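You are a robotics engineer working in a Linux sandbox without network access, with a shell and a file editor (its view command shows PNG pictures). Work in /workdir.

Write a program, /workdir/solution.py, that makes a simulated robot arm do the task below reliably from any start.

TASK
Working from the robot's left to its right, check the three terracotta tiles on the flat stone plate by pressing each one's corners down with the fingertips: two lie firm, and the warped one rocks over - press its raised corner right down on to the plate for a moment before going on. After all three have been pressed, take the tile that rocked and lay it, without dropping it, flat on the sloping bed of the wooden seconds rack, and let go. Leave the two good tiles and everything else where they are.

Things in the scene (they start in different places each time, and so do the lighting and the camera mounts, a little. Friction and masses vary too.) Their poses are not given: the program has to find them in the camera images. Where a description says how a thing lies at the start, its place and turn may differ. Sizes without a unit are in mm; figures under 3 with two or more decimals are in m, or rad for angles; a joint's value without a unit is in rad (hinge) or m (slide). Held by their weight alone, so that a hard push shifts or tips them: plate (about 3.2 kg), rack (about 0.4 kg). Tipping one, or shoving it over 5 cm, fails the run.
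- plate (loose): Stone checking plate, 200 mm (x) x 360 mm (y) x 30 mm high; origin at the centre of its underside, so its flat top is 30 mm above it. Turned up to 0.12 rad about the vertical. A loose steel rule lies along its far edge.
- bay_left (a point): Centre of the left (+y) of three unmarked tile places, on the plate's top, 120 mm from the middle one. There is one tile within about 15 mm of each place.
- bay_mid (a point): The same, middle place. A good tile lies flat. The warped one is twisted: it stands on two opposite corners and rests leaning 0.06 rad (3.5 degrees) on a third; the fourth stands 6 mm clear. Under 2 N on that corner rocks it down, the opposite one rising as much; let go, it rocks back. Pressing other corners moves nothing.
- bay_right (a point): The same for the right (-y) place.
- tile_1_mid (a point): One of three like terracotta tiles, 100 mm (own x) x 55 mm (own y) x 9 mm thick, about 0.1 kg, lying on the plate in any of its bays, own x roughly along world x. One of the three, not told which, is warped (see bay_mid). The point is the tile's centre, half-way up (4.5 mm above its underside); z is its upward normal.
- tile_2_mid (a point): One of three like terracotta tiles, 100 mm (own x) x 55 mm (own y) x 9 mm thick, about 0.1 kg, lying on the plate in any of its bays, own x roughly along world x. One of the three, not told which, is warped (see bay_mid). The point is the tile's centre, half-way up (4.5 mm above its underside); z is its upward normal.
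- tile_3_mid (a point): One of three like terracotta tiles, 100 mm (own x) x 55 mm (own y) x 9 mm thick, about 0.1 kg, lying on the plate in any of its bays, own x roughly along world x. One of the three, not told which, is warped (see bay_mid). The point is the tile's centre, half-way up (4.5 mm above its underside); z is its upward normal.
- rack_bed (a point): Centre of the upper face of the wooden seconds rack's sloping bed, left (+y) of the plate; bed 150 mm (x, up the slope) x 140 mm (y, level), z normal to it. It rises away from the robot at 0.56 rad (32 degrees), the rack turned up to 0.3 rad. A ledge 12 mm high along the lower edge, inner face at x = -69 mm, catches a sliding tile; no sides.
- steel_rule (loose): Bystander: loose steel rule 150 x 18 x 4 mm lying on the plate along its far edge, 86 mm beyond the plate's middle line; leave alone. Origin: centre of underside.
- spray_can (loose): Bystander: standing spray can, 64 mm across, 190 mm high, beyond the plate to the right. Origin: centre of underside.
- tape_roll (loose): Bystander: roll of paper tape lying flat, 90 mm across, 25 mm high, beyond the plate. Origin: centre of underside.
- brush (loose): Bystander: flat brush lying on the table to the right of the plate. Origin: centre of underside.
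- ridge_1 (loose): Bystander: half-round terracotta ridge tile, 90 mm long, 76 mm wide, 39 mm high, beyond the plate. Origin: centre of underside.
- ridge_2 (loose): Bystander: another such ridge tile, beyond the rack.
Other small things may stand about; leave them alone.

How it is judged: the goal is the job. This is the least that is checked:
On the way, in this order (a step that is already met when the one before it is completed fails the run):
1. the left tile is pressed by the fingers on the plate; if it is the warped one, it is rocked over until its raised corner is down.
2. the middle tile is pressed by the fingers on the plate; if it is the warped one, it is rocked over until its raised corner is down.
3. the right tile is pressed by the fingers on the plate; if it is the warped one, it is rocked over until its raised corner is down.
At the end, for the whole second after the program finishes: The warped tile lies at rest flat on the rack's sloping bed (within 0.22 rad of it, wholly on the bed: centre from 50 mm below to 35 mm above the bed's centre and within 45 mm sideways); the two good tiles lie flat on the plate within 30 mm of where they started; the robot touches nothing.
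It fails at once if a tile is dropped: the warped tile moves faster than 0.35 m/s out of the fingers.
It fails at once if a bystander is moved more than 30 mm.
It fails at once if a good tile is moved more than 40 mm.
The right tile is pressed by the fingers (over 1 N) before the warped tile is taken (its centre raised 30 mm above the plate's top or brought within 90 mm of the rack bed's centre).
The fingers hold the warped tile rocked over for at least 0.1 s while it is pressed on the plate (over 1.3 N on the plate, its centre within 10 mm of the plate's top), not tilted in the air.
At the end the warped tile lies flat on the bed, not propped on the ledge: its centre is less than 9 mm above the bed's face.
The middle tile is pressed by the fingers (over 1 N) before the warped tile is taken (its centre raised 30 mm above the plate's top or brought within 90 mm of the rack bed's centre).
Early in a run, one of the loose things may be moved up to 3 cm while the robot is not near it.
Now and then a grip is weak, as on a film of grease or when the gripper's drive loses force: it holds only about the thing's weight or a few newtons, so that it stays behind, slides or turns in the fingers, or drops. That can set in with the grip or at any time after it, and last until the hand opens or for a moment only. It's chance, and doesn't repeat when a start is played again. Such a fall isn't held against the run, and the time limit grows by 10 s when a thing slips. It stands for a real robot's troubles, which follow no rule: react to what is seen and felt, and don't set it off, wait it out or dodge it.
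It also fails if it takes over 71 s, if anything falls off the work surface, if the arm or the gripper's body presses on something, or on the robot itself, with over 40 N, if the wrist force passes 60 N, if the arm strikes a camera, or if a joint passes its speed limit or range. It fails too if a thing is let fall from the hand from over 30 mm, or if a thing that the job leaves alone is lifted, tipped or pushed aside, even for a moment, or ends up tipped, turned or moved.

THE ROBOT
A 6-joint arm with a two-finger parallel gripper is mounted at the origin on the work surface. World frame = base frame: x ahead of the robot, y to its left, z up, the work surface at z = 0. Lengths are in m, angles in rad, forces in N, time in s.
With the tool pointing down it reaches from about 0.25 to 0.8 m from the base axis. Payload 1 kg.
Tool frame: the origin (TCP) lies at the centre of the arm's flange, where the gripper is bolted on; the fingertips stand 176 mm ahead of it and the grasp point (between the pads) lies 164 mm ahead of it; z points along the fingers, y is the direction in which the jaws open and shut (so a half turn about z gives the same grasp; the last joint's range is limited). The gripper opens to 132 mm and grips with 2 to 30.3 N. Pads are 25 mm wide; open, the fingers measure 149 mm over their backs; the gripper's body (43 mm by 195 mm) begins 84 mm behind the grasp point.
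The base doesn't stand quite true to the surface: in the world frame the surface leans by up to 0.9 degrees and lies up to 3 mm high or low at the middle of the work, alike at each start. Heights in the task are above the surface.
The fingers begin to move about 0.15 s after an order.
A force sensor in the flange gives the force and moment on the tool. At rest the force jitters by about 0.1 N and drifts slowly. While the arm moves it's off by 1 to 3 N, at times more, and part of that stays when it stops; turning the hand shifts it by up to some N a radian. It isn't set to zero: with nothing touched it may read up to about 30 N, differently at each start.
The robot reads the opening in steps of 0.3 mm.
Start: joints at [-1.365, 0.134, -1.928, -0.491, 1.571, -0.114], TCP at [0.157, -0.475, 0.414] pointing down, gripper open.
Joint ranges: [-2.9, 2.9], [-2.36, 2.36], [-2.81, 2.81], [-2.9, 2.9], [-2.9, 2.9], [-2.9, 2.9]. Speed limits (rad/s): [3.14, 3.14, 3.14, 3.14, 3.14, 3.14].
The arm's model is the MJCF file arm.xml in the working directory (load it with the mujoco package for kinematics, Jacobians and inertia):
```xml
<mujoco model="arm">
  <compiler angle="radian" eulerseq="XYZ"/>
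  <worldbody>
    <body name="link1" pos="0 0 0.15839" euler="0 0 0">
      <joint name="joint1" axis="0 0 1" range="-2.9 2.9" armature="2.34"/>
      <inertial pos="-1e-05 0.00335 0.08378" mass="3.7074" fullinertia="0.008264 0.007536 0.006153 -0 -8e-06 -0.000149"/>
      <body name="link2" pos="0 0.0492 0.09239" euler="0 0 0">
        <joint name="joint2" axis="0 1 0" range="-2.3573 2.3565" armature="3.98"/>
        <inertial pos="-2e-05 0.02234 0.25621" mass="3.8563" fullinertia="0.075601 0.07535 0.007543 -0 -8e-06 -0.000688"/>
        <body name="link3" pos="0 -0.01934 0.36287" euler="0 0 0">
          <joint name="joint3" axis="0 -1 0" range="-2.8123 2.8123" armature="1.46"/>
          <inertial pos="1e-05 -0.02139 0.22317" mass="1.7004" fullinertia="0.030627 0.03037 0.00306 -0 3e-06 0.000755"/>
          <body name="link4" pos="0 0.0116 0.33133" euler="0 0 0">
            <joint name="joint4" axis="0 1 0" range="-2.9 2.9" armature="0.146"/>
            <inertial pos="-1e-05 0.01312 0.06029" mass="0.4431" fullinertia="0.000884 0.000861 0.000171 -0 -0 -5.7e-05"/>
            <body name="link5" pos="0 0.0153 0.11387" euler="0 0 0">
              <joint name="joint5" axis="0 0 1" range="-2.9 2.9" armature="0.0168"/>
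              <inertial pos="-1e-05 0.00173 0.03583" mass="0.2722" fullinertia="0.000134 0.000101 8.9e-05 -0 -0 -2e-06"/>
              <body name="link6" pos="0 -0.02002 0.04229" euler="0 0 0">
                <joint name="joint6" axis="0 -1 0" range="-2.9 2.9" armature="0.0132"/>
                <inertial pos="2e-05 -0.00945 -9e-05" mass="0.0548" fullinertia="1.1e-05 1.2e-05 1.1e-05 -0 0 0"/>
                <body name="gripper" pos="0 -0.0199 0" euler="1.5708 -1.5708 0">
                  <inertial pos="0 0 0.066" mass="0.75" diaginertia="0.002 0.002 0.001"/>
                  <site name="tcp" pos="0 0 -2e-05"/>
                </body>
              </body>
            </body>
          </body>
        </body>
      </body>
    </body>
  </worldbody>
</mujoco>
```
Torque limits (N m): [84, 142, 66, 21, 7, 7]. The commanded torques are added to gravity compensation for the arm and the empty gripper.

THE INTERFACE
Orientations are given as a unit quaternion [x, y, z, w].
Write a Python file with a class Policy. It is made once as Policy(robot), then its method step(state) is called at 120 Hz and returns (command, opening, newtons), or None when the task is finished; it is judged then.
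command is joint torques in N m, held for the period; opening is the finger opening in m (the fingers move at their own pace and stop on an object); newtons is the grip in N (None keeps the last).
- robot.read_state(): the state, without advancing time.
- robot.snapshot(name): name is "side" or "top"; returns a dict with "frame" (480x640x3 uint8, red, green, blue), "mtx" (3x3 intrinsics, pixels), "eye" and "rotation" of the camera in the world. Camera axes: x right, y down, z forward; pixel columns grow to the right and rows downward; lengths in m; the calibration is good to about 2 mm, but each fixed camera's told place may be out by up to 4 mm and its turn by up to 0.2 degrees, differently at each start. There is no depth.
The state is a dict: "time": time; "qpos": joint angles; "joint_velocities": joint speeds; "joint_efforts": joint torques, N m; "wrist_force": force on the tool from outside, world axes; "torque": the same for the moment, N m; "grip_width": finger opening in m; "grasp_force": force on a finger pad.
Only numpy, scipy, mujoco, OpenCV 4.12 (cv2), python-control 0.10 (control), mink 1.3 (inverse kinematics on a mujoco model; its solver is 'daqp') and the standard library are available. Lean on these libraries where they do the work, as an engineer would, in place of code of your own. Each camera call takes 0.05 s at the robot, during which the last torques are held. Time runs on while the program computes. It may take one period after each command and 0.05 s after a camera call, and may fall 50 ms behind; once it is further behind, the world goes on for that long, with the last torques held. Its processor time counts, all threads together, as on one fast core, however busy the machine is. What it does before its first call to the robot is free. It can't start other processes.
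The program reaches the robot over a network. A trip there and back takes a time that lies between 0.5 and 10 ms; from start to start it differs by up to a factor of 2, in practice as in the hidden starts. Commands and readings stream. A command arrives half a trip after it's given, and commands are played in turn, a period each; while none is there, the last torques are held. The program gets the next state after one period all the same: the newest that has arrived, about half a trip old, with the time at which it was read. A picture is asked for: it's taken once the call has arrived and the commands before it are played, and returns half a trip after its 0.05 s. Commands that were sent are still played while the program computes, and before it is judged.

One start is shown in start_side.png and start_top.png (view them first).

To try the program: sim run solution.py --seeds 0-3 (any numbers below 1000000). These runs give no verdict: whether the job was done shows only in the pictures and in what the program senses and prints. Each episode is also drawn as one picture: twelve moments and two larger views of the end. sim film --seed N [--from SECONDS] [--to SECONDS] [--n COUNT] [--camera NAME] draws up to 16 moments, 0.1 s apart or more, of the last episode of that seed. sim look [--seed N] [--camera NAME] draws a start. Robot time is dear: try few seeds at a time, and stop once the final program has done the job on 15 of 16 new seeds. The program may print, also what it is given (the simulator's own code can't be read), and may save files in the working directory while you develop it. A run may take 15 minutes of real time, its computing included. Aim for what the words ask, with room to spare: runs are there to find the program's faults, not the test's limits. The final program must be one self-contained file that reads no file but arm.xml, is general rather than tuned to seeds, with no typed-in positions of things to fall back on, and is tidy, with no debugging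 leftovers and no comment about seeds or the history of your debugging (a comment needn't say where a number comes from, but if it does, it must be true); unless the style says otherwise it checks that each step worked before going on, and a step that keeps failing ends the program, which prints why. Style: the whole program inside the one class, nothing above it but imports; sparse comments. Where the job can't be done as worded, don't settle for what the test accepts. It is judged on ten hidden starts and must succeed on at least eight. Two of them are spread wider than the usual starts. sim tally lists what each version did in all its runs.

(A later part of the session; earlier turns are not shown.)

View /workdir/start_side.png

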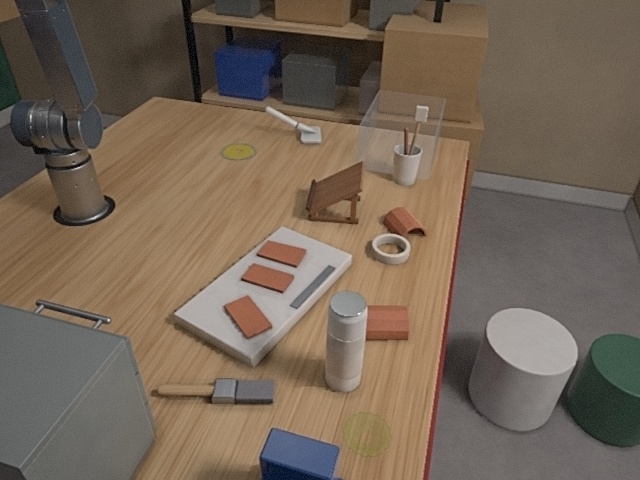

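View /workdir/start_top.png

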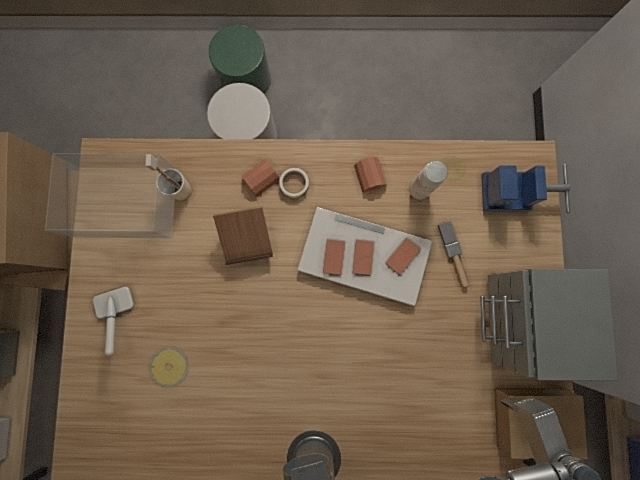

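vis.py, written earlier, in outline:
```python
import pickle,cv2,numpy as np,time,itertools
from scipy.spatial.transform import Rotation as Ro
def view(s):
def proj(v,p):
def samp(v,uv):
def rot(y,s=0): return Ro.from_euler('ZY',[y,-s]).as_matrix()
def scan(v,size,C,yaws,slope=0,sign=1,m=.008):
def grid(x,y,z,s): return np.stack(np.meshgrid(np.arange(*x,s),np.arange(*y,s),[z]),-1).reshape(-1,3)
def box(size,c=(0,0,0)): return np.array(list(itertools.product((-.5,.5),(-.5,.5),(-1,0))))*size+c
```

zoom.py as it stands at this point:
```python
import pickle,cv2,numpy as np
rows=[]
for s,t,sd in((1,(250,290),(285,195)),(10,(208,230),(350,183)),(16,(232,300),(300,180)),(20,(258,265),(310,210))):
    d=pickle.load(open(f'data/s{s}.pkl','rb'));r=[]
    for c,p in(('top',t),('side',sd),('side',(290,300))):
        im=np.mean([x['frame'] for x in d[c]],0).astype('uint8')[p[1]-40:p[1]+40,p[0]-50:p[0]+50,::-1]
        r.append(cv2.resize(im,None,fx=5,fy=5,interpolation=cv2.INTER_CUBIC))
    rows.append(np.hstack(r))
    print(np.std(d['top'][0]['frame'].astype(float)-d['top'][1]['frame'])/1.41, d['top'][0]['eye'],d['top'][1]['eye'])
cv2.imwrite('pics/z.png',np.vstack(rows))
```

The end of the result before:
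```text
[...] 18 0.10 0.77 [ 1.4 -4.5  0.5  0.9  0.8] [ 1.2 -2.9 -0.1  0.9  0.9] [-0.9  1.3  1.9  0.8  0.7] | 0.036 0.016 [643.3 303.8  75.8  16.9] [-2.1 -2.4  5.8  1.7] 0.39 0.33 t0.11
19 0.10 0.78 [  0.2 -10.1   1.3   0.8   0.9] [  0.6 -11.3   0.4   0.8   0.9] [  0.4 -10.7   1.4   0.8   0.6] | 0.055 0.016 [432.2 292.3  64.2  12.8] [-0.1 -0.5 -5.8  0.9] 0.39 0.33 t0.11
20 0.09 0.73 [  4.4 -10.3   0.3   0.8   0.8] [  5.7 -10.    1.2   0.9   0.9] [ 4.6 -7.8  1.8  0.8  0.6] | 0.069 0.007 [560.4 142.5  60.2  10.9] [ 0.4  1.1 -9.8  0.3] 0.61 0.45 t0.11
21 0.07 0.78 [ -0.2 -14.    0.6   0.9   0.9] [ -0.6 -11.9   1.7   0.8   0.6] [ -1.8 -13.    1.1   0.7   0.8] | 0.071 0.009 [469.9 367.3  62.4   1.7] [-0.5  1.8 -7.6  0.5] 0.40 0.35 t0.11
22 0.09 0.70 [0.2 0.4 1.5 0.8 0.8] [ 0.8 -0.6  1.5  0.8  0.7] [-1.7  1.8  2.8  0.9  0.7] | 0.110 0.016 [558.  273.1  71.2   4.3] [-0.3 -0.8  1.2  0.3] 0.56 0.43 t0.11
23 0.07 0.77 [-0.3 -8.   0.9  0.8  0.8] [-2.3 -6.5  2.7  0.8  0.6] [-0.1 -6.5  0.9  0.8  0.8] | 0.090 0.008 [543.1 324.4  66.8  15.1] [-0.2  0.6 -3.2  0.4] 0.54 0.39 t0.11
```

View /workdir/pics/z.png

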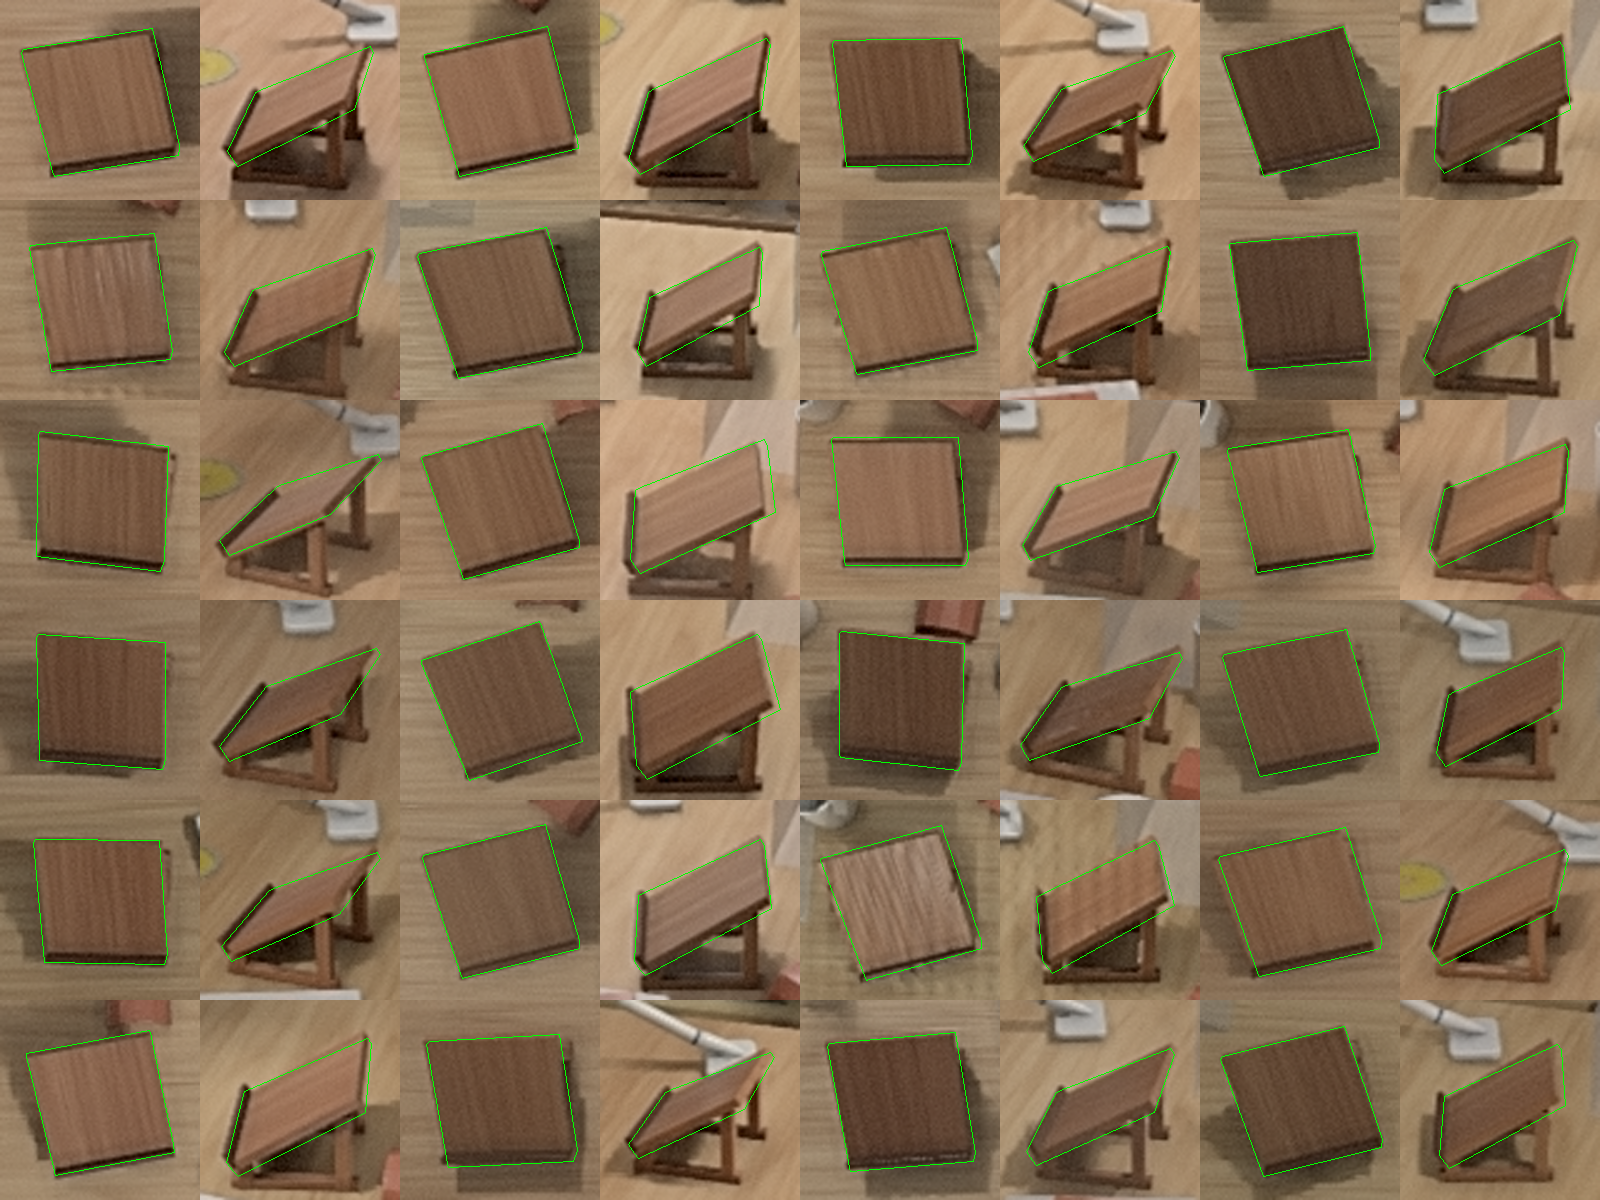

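```bash
cd /workdir; python - <<'E'
import mujoco,numpy as np
m=mujoco.MjModel.from_xml_path('arm.xml');d=mujoco.MjData(m)
for q in([-1.365, 0.134, -1.928, -0.491, 1.571, -0.114],[0, 0.134, -1.928, -0.491, 1.571, 0]):
    d.qpos[:]=q;mujoco.mj_forward(m,d);print(d.site_xpos,d.site_xmat.reshape(3,3).round(2))
M=np.zeros((6,6));
for i in range(6): mujoco.mj_mulM(m,d,M[i],np.eye(6)[i])
print(M.round(3),mujoco.__version__)
E
sed '/^if __name__/,$d' vis.py > t1.py; cat >> t1.py <<'E'
import mujoco,mink
class Policy:
    def __init__(s,robot):
        s.r=robot;s.m=mujoco.MjModel.from_xml_path('arm.xml');s.d=mujoco.MjData(s.m)
        s.cfg=mink.Configuration(s.m);s.task=mink.FrameTask('tcp','site',1.,.3)
        s.g=None;s.log=[];s.pics=[];s.open=0.;s.I=np.zeros(6);s.tag=0
    def fk(s,q):
        s.d.qpos[:]=q;mujoco.mj_forward(s.m,s.d);R=s.d.site_xmat[0].reshape(3,3).copy();return s.d.site_xpos[0]+.176*R[:,2],R
    def step(s,st):
        s.st=st;s.p,s.R=s.fk(st['qpos']);dt=1/120
        if s.g is None:
            s.g=s.job();s.cfg.update(st['qpos']);s.gp,s.gR=s.p,s.R;s.v=np.zeros(6)
        try: next(s.g)
        except StopIteration:
            pickle.dump((s.log,s.pics),open('/workdir/data/log.pkl','wb'));return None
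        s.task.set_target(mink.SE3.from_rotation_and_translation(mink.SO3.from_matrix(s.gR),s.gp-.176*s.gR[:,2]))
        q0=s.cfg.q.copy();v0=s.v
        v=mink.solve_ik(s.cfg,[s.task],dt,'daqp',1e-8);s.cfg.integrate_inplace(v,dt);a=np.clip((v-s.v)/dt,-15,15);s.v=v
        e=q0-st['qpos'];ed=v0-st['joint_velocities'];s.I+=e*dt
        tau=np.zeros(6);mujoco.mj_mulM(s.m,s.d,tau,a+500*e+34*ed+2500*s.I)
        s.log.append(dict(st,p=s.p,gp=s.gp,R=s.R,e=e,tau=tau,v=v,tag=s.tag))
        return tau,s.open,20
    def move(s,p,R,T):
        p0,R0=s.gp,s.gR;w=Ro.from_matrix(R@R0.T).as_rotvec();n=int(T*120)
        for k in range(1,n+1):
            u=k/n;u=u**3*(10-15*u+6*u*u);s.gp=p0+u*(p-p0);s.gR=Ro.from_rotvec(u*w).as_matrix()@R0;yield
    def wait(s,T):
        for _ in range(int(T*120)):yield
    def snap(s): s.pics.append((s.p,s.R,s.st,s.r.snapshot('top'),s.r.snapshot('side')))
    def job(s):
        D=np.diag([-1.,1,-1]);
        if (D.T@s.R)[0,0]<0: D=np.diag([1.,-1,-1])
        top=view(s.r.snapshot('top'))
        C=grid((.25,.8),(-.4,.25),.03,.015);S,Y=scan(top,P,C,np.arange(-1,1,.08),sign=-1,m=.014);i=S.argmax()
        pl,qp,_=refine([top],box(P),[*C[i],Y[i]],[0,1,3],-1)
        C=grid((-.07,.07),(-.17,.17),.01,.006)@rot(pl[3]).T+pl[:3];S,Y=scan(top,T,C,np.arange(-1.57,1.57,.15));tl=[]
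        for k in range(3):
            i=S.argmax();a,q,g=refine([top],box(T),[*C[i],Y[i]],[0,1,3]);S[np.linalg.norm(C-C[i],axis=1)<.05]=-9;tl.append(a)
        tl.sort(key=lambda t:-t[1]);print(tl)
        yield from s.wait(.1)
        yield from s.move(np.array([.33,-.1,.15]),D,1.8);yield from s.wait(.3);s.snap()
        for t in tl:
            R=rot(t[3])
            for k,(a,b) in enumerate(((-1,1),(1,1),(1,-1),(-1,-1))):
                c=t[:3]+R@[a*.042,b*.021,0];c[2]=.058
                yield from s.move(c,R@D,1.2 if k==0 else .6);s.tag+=1;yield from s.wait(.25)
                f0=np.mean([l['wrist_force'][2] for l in s.log[-10:]])
                while s.st['wrist_force'][2]-f0<6 and s.gp[2]>.025:
                    s.gp=s.gp-[0,0,.02/120];yield
                yield from s.wait(.3)
                if k==1:s.snap()
                s.tag+=1
                yield from s.move(c,R@D,.35)
        s.open=.075;yield from s.move(t[:3]+[0,0,.02],R@D,.8);yield from s.wait(.8);s.snap()
E
sim run t1.py --seeds 3
```

```text
[[ 0.15708694 -0.47470322  0.41418097]] [[ 0.31 -0.95  0.  ]
 [-0.95 -0.31  0.  ]
 [-0.   -0.   -1.  ]]
[[0.49678651 0.05676813 0.41418097]] [[ 1. -0. -0.]
 [-0. -1.  0.]
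 [-0. -0. -1.]]
[[ 2.848e+00 -8.800e-02 -1.900e-02  5.000e-03  4.000e-02 -1.000e-03]
 [-8.800e-02  4.928e+00 -3.270e-01  8.800e-02 -0.000e+00  0.000e+00]
 [-1.900e-02 -3.270e-01  1.919e+00 -1.080e-01  0.000e+00  0.000e+00]
 [ 5.000e-03  8.800e-02 -1.080e-01  1.850e-01 -0.000e+00  0.000e+00]
 [ 4.000e-02 -0.000e+00  0.000e+00 -0.000e+00  2.700e-02  0.000e+00]
 [-1.000e-03  0.000e+00  0.000e+00  0.000e+00  0.000e+00  1.400e-02]] 3.10.0
seed 3: ran (40.62 s, 0.19 s of it while the program computed)
  peaks (forces smoothed over 0.04 s; joint_speed as a share of its limit): {'wrist_N': 5.51, 'joint_speed': 0.34}
  printed:
    [array([0.42247686, 0.02472647, 0.04      , 0.04754014]), array([ 0.42381856, -0.11497824,  0.04      , -0.19478239]), array([ 0.4129872 , -0.21273444,  0.04      , -0.18399959])]
seed 3 drawn, picture: /workdir/pics/film_27_3.png
1 run
```

```bash
cd /workdir; cp data/log.pkl data/log_t1.pkl; python -c "import matplotlib" ; cat > plot.py <<'E'
import cv2,numpy as np
def plot(panels,fn='pics/z.png',W=1500,H=230):
    out=[]
    for name,x,Y in panels:
        Y=np.array(Y).reshape(len(x),-1);x=np.array(x);im=np.full((H,W,3),255,'u1');lo,hi=Y.min(),Y.max()+1e-9
        X=60+(x-x.min())/np.ptp(x)*(W-70)
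        for g in np.linspace(lo,hi,6):
            y=int(H-20-(g-lo)/(hi-lo)*(H-35));cv2.line(im,(60,y),(W,y),(225,225,225));cv2.putText(im,'%.3g'%g,(0,y+4),0,.4,(0,0,0))
        for g in np.linspace(x.min(),x.max(),11): cv2.putText(im,'%.2f'%g,(int(45+(g-x.min())/np.ptp(x)*(W-85)),H-4),0,.4,(0,0,0))
        for y,c in zip(Y.T,[(0,0,255),(0,160,0),(255,0,0),(0,180,220),(200,0,200),(0,0,0)]):
            cv2.polylines(im,[np.c_[X,H-20-(y-lo)/(hi-lo)*(H-35)].astype('i4')],False,c,1,cv2.LINE_AA)
        cv2.putText(im,name,(70,14),0,.5,(0,0,0));out.append(im)
    cv2.imwrite(fn,np.vstack(out))
E
cat > a1.py <<'E'
import pickle;from plot import *
from vis import *
L,pics=pickle.load(open('data/log.pkl','rb'));g=lambda k:np.array([l[k] for l in L]);t=g('time')
plot([('z',t[t>3],np.c_[g('p')[:,2],g('gp')[:,2]][t>3]*1e3),('err',t,(g('p')-g('gp'))*1e3),('F',t,g('wrist_force')-g('wrist_force')[400]),('e',t,g('e')*1e3),('tau',t,g('tau')[:,:3]),('tau',t,g('tau')[:,3:])])
rows=[]
for p,R,st,a,b in pics:
    r=[];print(st['grip_width'],st['grasp_force'])
    for v in(view(a),view(b)):
        c=proj(v,p+[0,0,.05]).astype(int)-60;im=cv2.resize(v['im'][c[1]:c[1]+120,c[0]:c[0]+120,::-1],None,fx=3,fy=3,interpolation=cv2.INTER_CUBIC)
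        cv2.circle(im,tuple(((proj(v,p)-c+.5)*3).astype(int)),2,(0,255,0));r.append(im)
    rows.append(np.vstack(r))
cv2.imwrite('pics/z2.png',np.hstack(rows))
E
python a1.py
```

View /workdir/pics/z.png

View /workdir/pics/z2.png

View /workdir/pics/film_27_3.png

```text
0.00034 0.0
0.00034 0.0
0.00034 1.0974878462729976
0.00034 0.11700453702360392
0.07514000000000001 0.0
```

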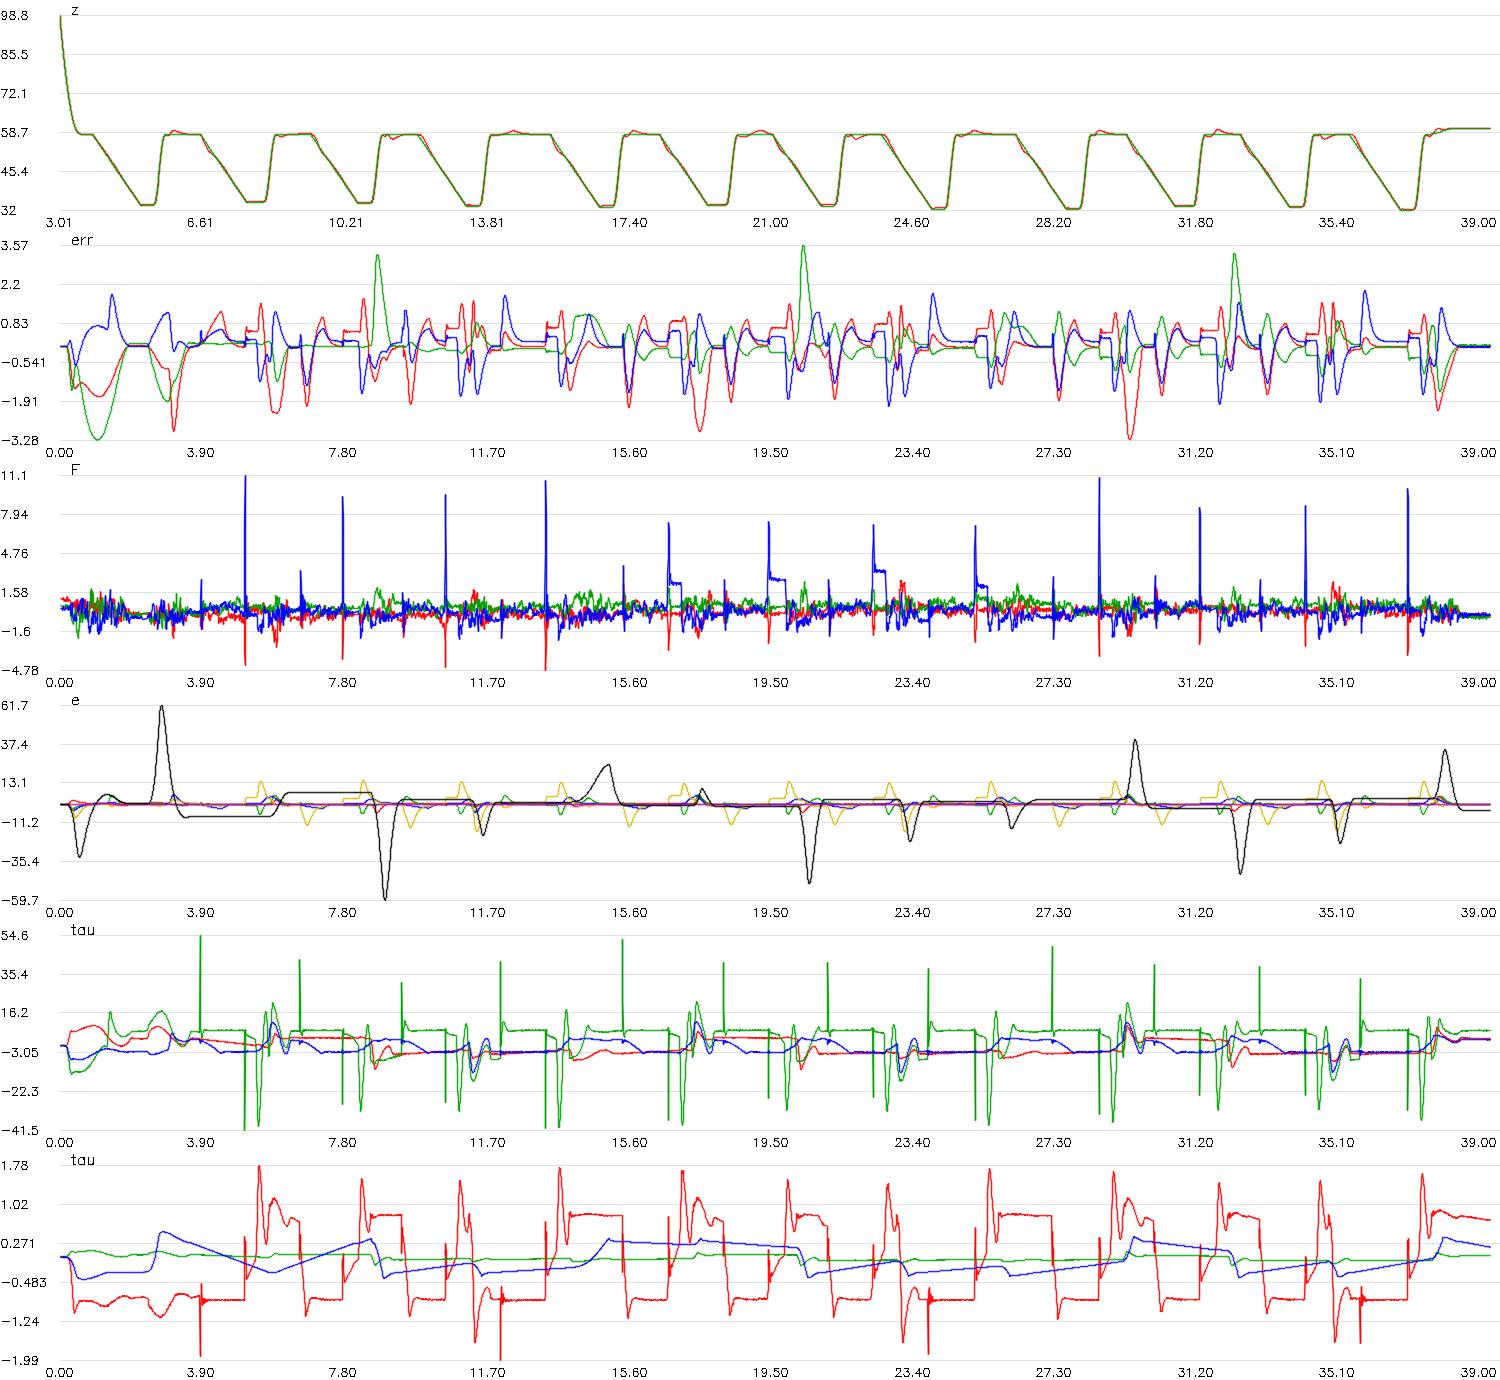

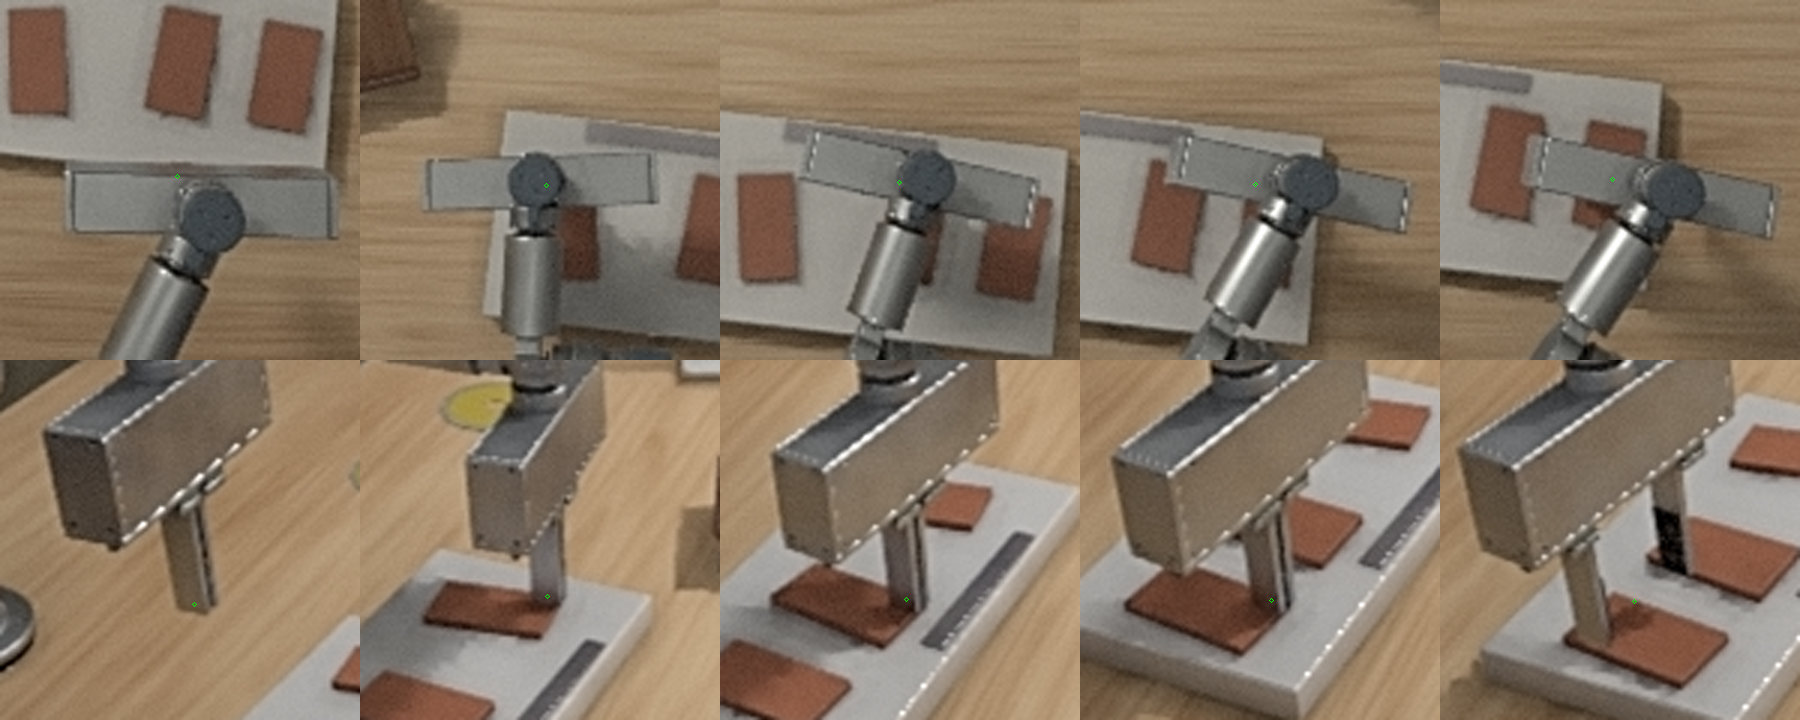

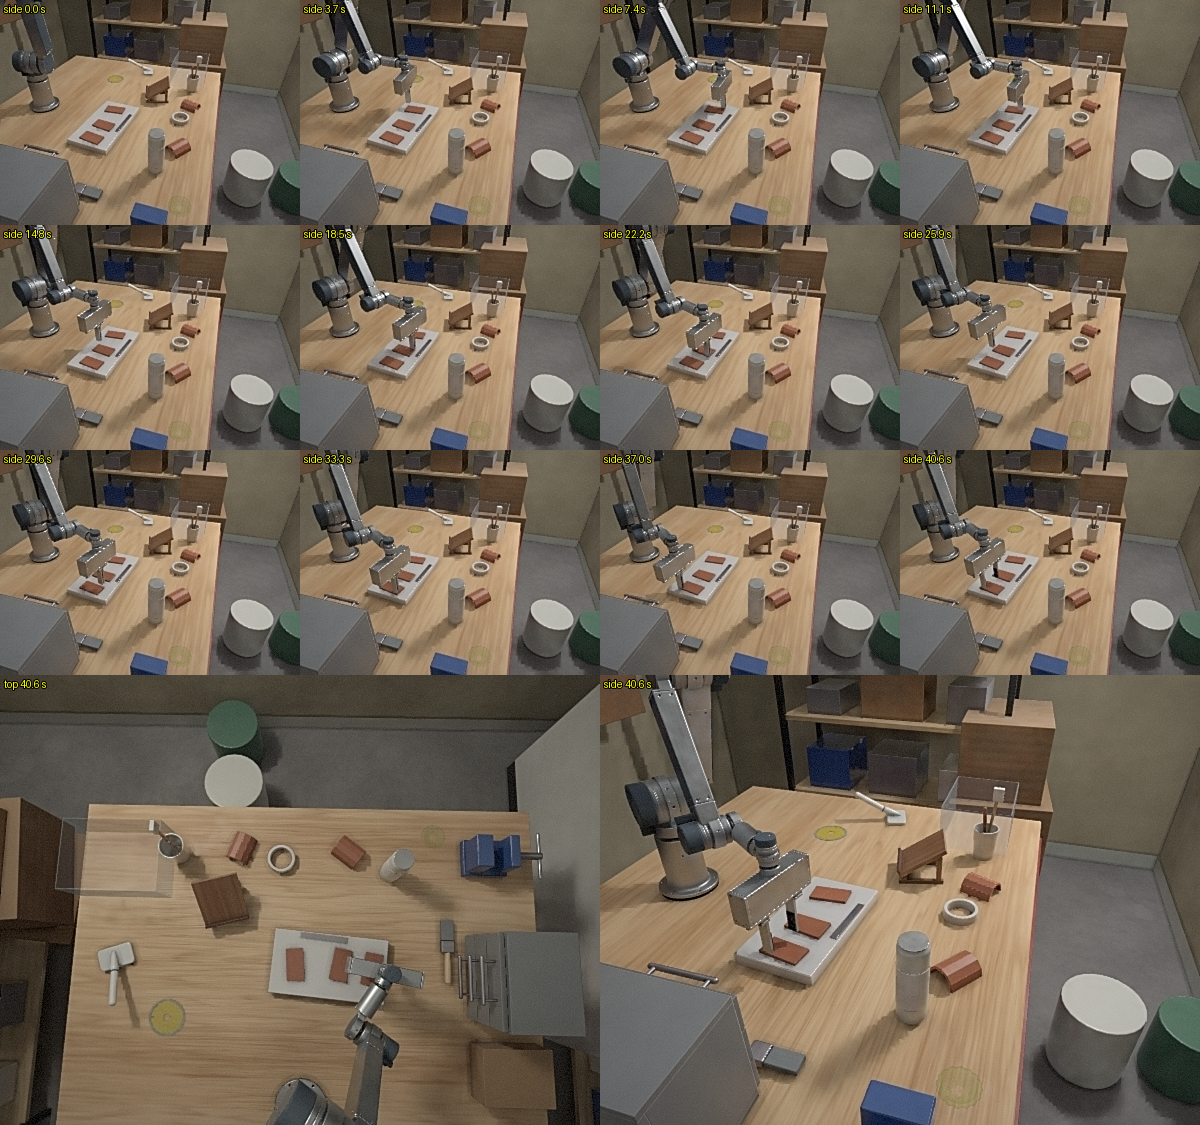

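```bash
cd /workdir; cat > a2.py <<'E'
import pickle;from plot import *
from vis import *
np.set_printoptions(precision=2,suppress=True,linewidth=200)
L,pics=pickle.load(open('data/log_t1.pkl','rb'));g=lambda k:np.array([l[k] for l in L]);t=g('time');tag=g('tag');p=g('p');F=g('wrist_force');Tq=g('torque')
pan=[]
for k in range(1,24,2):
    i=np.where(tag==k)[0];f=F[i,2]-F[i[20:30],2].mean();j=f.argmax()
    print(k,p[i[-1]]*1e3,p[i,2].min()*1e3,f[-20:].mean().round(2),'noise',f[50:100].mean().round(2),f[50:100].std().round(2))
    if 5<k<17: pan.append((str(k),-p[i[40:j+3],2]*1e3,np.clip(f[40:j+3],-2,5)))
plot(pan)
v=g('joint_velocities');tau=g('tau')
import mujoco
m=mujoco.MjModel.from_xml_path('arm.xml');d=mujoco.MjData(m);from scipy.ndimage import gaussian_filter1d as gf
a=np.gradient(gf(v,2,axis=0),axis=0)*120;r=[];G=[]
for l,aa,tt in zip(L,a,gf(np.roll(tau,1,0),2,axis=0)):
    d.qpos[:]=l['qpos'];mujoco.mj_forward(m,d);x=np.zeros(6);mujoco.mj_mulM(m,d,x,aa);r.append(tt-x);G.append(d.qfrc_bias.copy())
r=np.array(r);G=np.array(G)
for j in range(6):
    i=abs(v[:,j])>.02
    if i.sum()>10:
        A=np.c_[np.sign(v[i,j]),v[i,j],np.ones(i.sum())];s=np.linalg.lstsq(A,r[i,j])[0];print(j,s,np.std(r[i,j]-A@s))
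print(g('grip_width')[:300:10]*1e3)
for p,R,st,a,b in pics:
    yaw=np.arctan2(R[1,0],R[0,0])
    for h in(.06,.07,.08):
        x0=np.r_[p-R[:,2]*(.096+h),yaw]
        x,q,gr=refine([view(a)],box((.043,.195,h)),x0,[0,1,3],-1);print(h,(x-x0)*1e3,round(q,2),round(gr,2),end=' | ')
    print()
E
python a2.py
```

View /workdir/pics/z.png

```text
1 [380.07  43.81  33.91] 33.68331000947264 -0.18 noise 0.37 0.2
3 [463.95  47.7   34.87] 34.68387675870269 -0.26 noise -0.1 0.22
5 [466.07   5.61  34.65] 34.4799580042679 0.11 noise 0.52 0.22
7 [382.18   1.59  33.69] 33.470812278939086 0.41 noise 0.82 0.2
9 [387.58 -86.64  33.38] 33.1208087128102 2.42 noise 0.25 0.33
11 [ 469.75 -102.71   33.85] 33.59020333489693 2.83 noise 0.32 0.22
13 [ 461.76 -144.09   33.86] 33.610808422853324 3.55 noise 0.53 0.18
15 [ 379.2  -127.83   32.71] 32.42559834085437 2.82 noise 0.97 0.2
17 [ 376.03 -184.78   32.64] 32.442690925550274 0.22 noise 0.07 0.28
19 [ 458.7  -200.04   33.49] 33.330695154070554 0.21 noise 0.26 0.34
21 [ 450.88 -241.37   33.21] 33.038125795827796 0.07 noise 0.4 0.29
23 [ 368.31 -226.09   32.3 ] 32.14327028851285 0.31 noise 0.52 0.25
0 [4.03 2.73 0.03] 0.10084735137050034
1 [ 7.47  2.41 -0.04] 0.430491496901888
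2 [ 3.23  1.46 -0.11] 0.1311916073832983
3 [0.8  0.26 0.01] 0.08100424899746111
5 [0.29 0.23 0.  ] 0.004366552221309228
[131.92 131.92 131.58 118.66  99.62  79.9   59.5   39.44  19.38   4.08   0.68   0.34   0.34   0.34   0.34   0.34   0.34   0.34   0.34   0.34   0.34   0.34   0.34   0.34   0.34   0.34   0.34   0.34
   0.34   0.34]
0.06 [ 1.23 -3.54  0.    4.15] 0.36 1.06 | 0.07 [ 1.69 -2.52  0.    6.1 ] 0.38 0.55 | 0.08 [ 2.07 -1.4   0.    4.72] 0.37 -0.01 | 
0.06 [ -0.21   2.46   0.   -25.42] 0.33 -0.39 | 0.07 [ -0.11   1.2    0.   -23.91] 0.32 -0.48 | 0.08 [ -0.43  -0.03   0.   -24.65] 0.32 -0.62 | 
0.06 [  7.31  -4.3    0.   -23.44] 0.16 1.39 | 0.07 [  7.15  -2.91   0.   -23.28] 0.16 1.24 | 0.08 [  7.19  -0.63   0.   -18.89] 0.15 1.29 | 
0.06 [ 0.21 -8.58  0.   16.4 ] 0.34 -0.82 | 0.07 [ 0.55 -6.    0.   12.85] 0.35 -0.9 | 0.08 [ 0.8  -3.04  0.    8.76] 0.36 -0.96 | 
0.06 [ 0.04 -5.46  0.   -1.72] 0.33 -0.25 | 0.07 [ 0.27 -3.76  0.   -1.03] 0.36 -0.31 | 0.08 [ 0.83 -1.61  0.   -2.17] 0.44 -0.47 |
```

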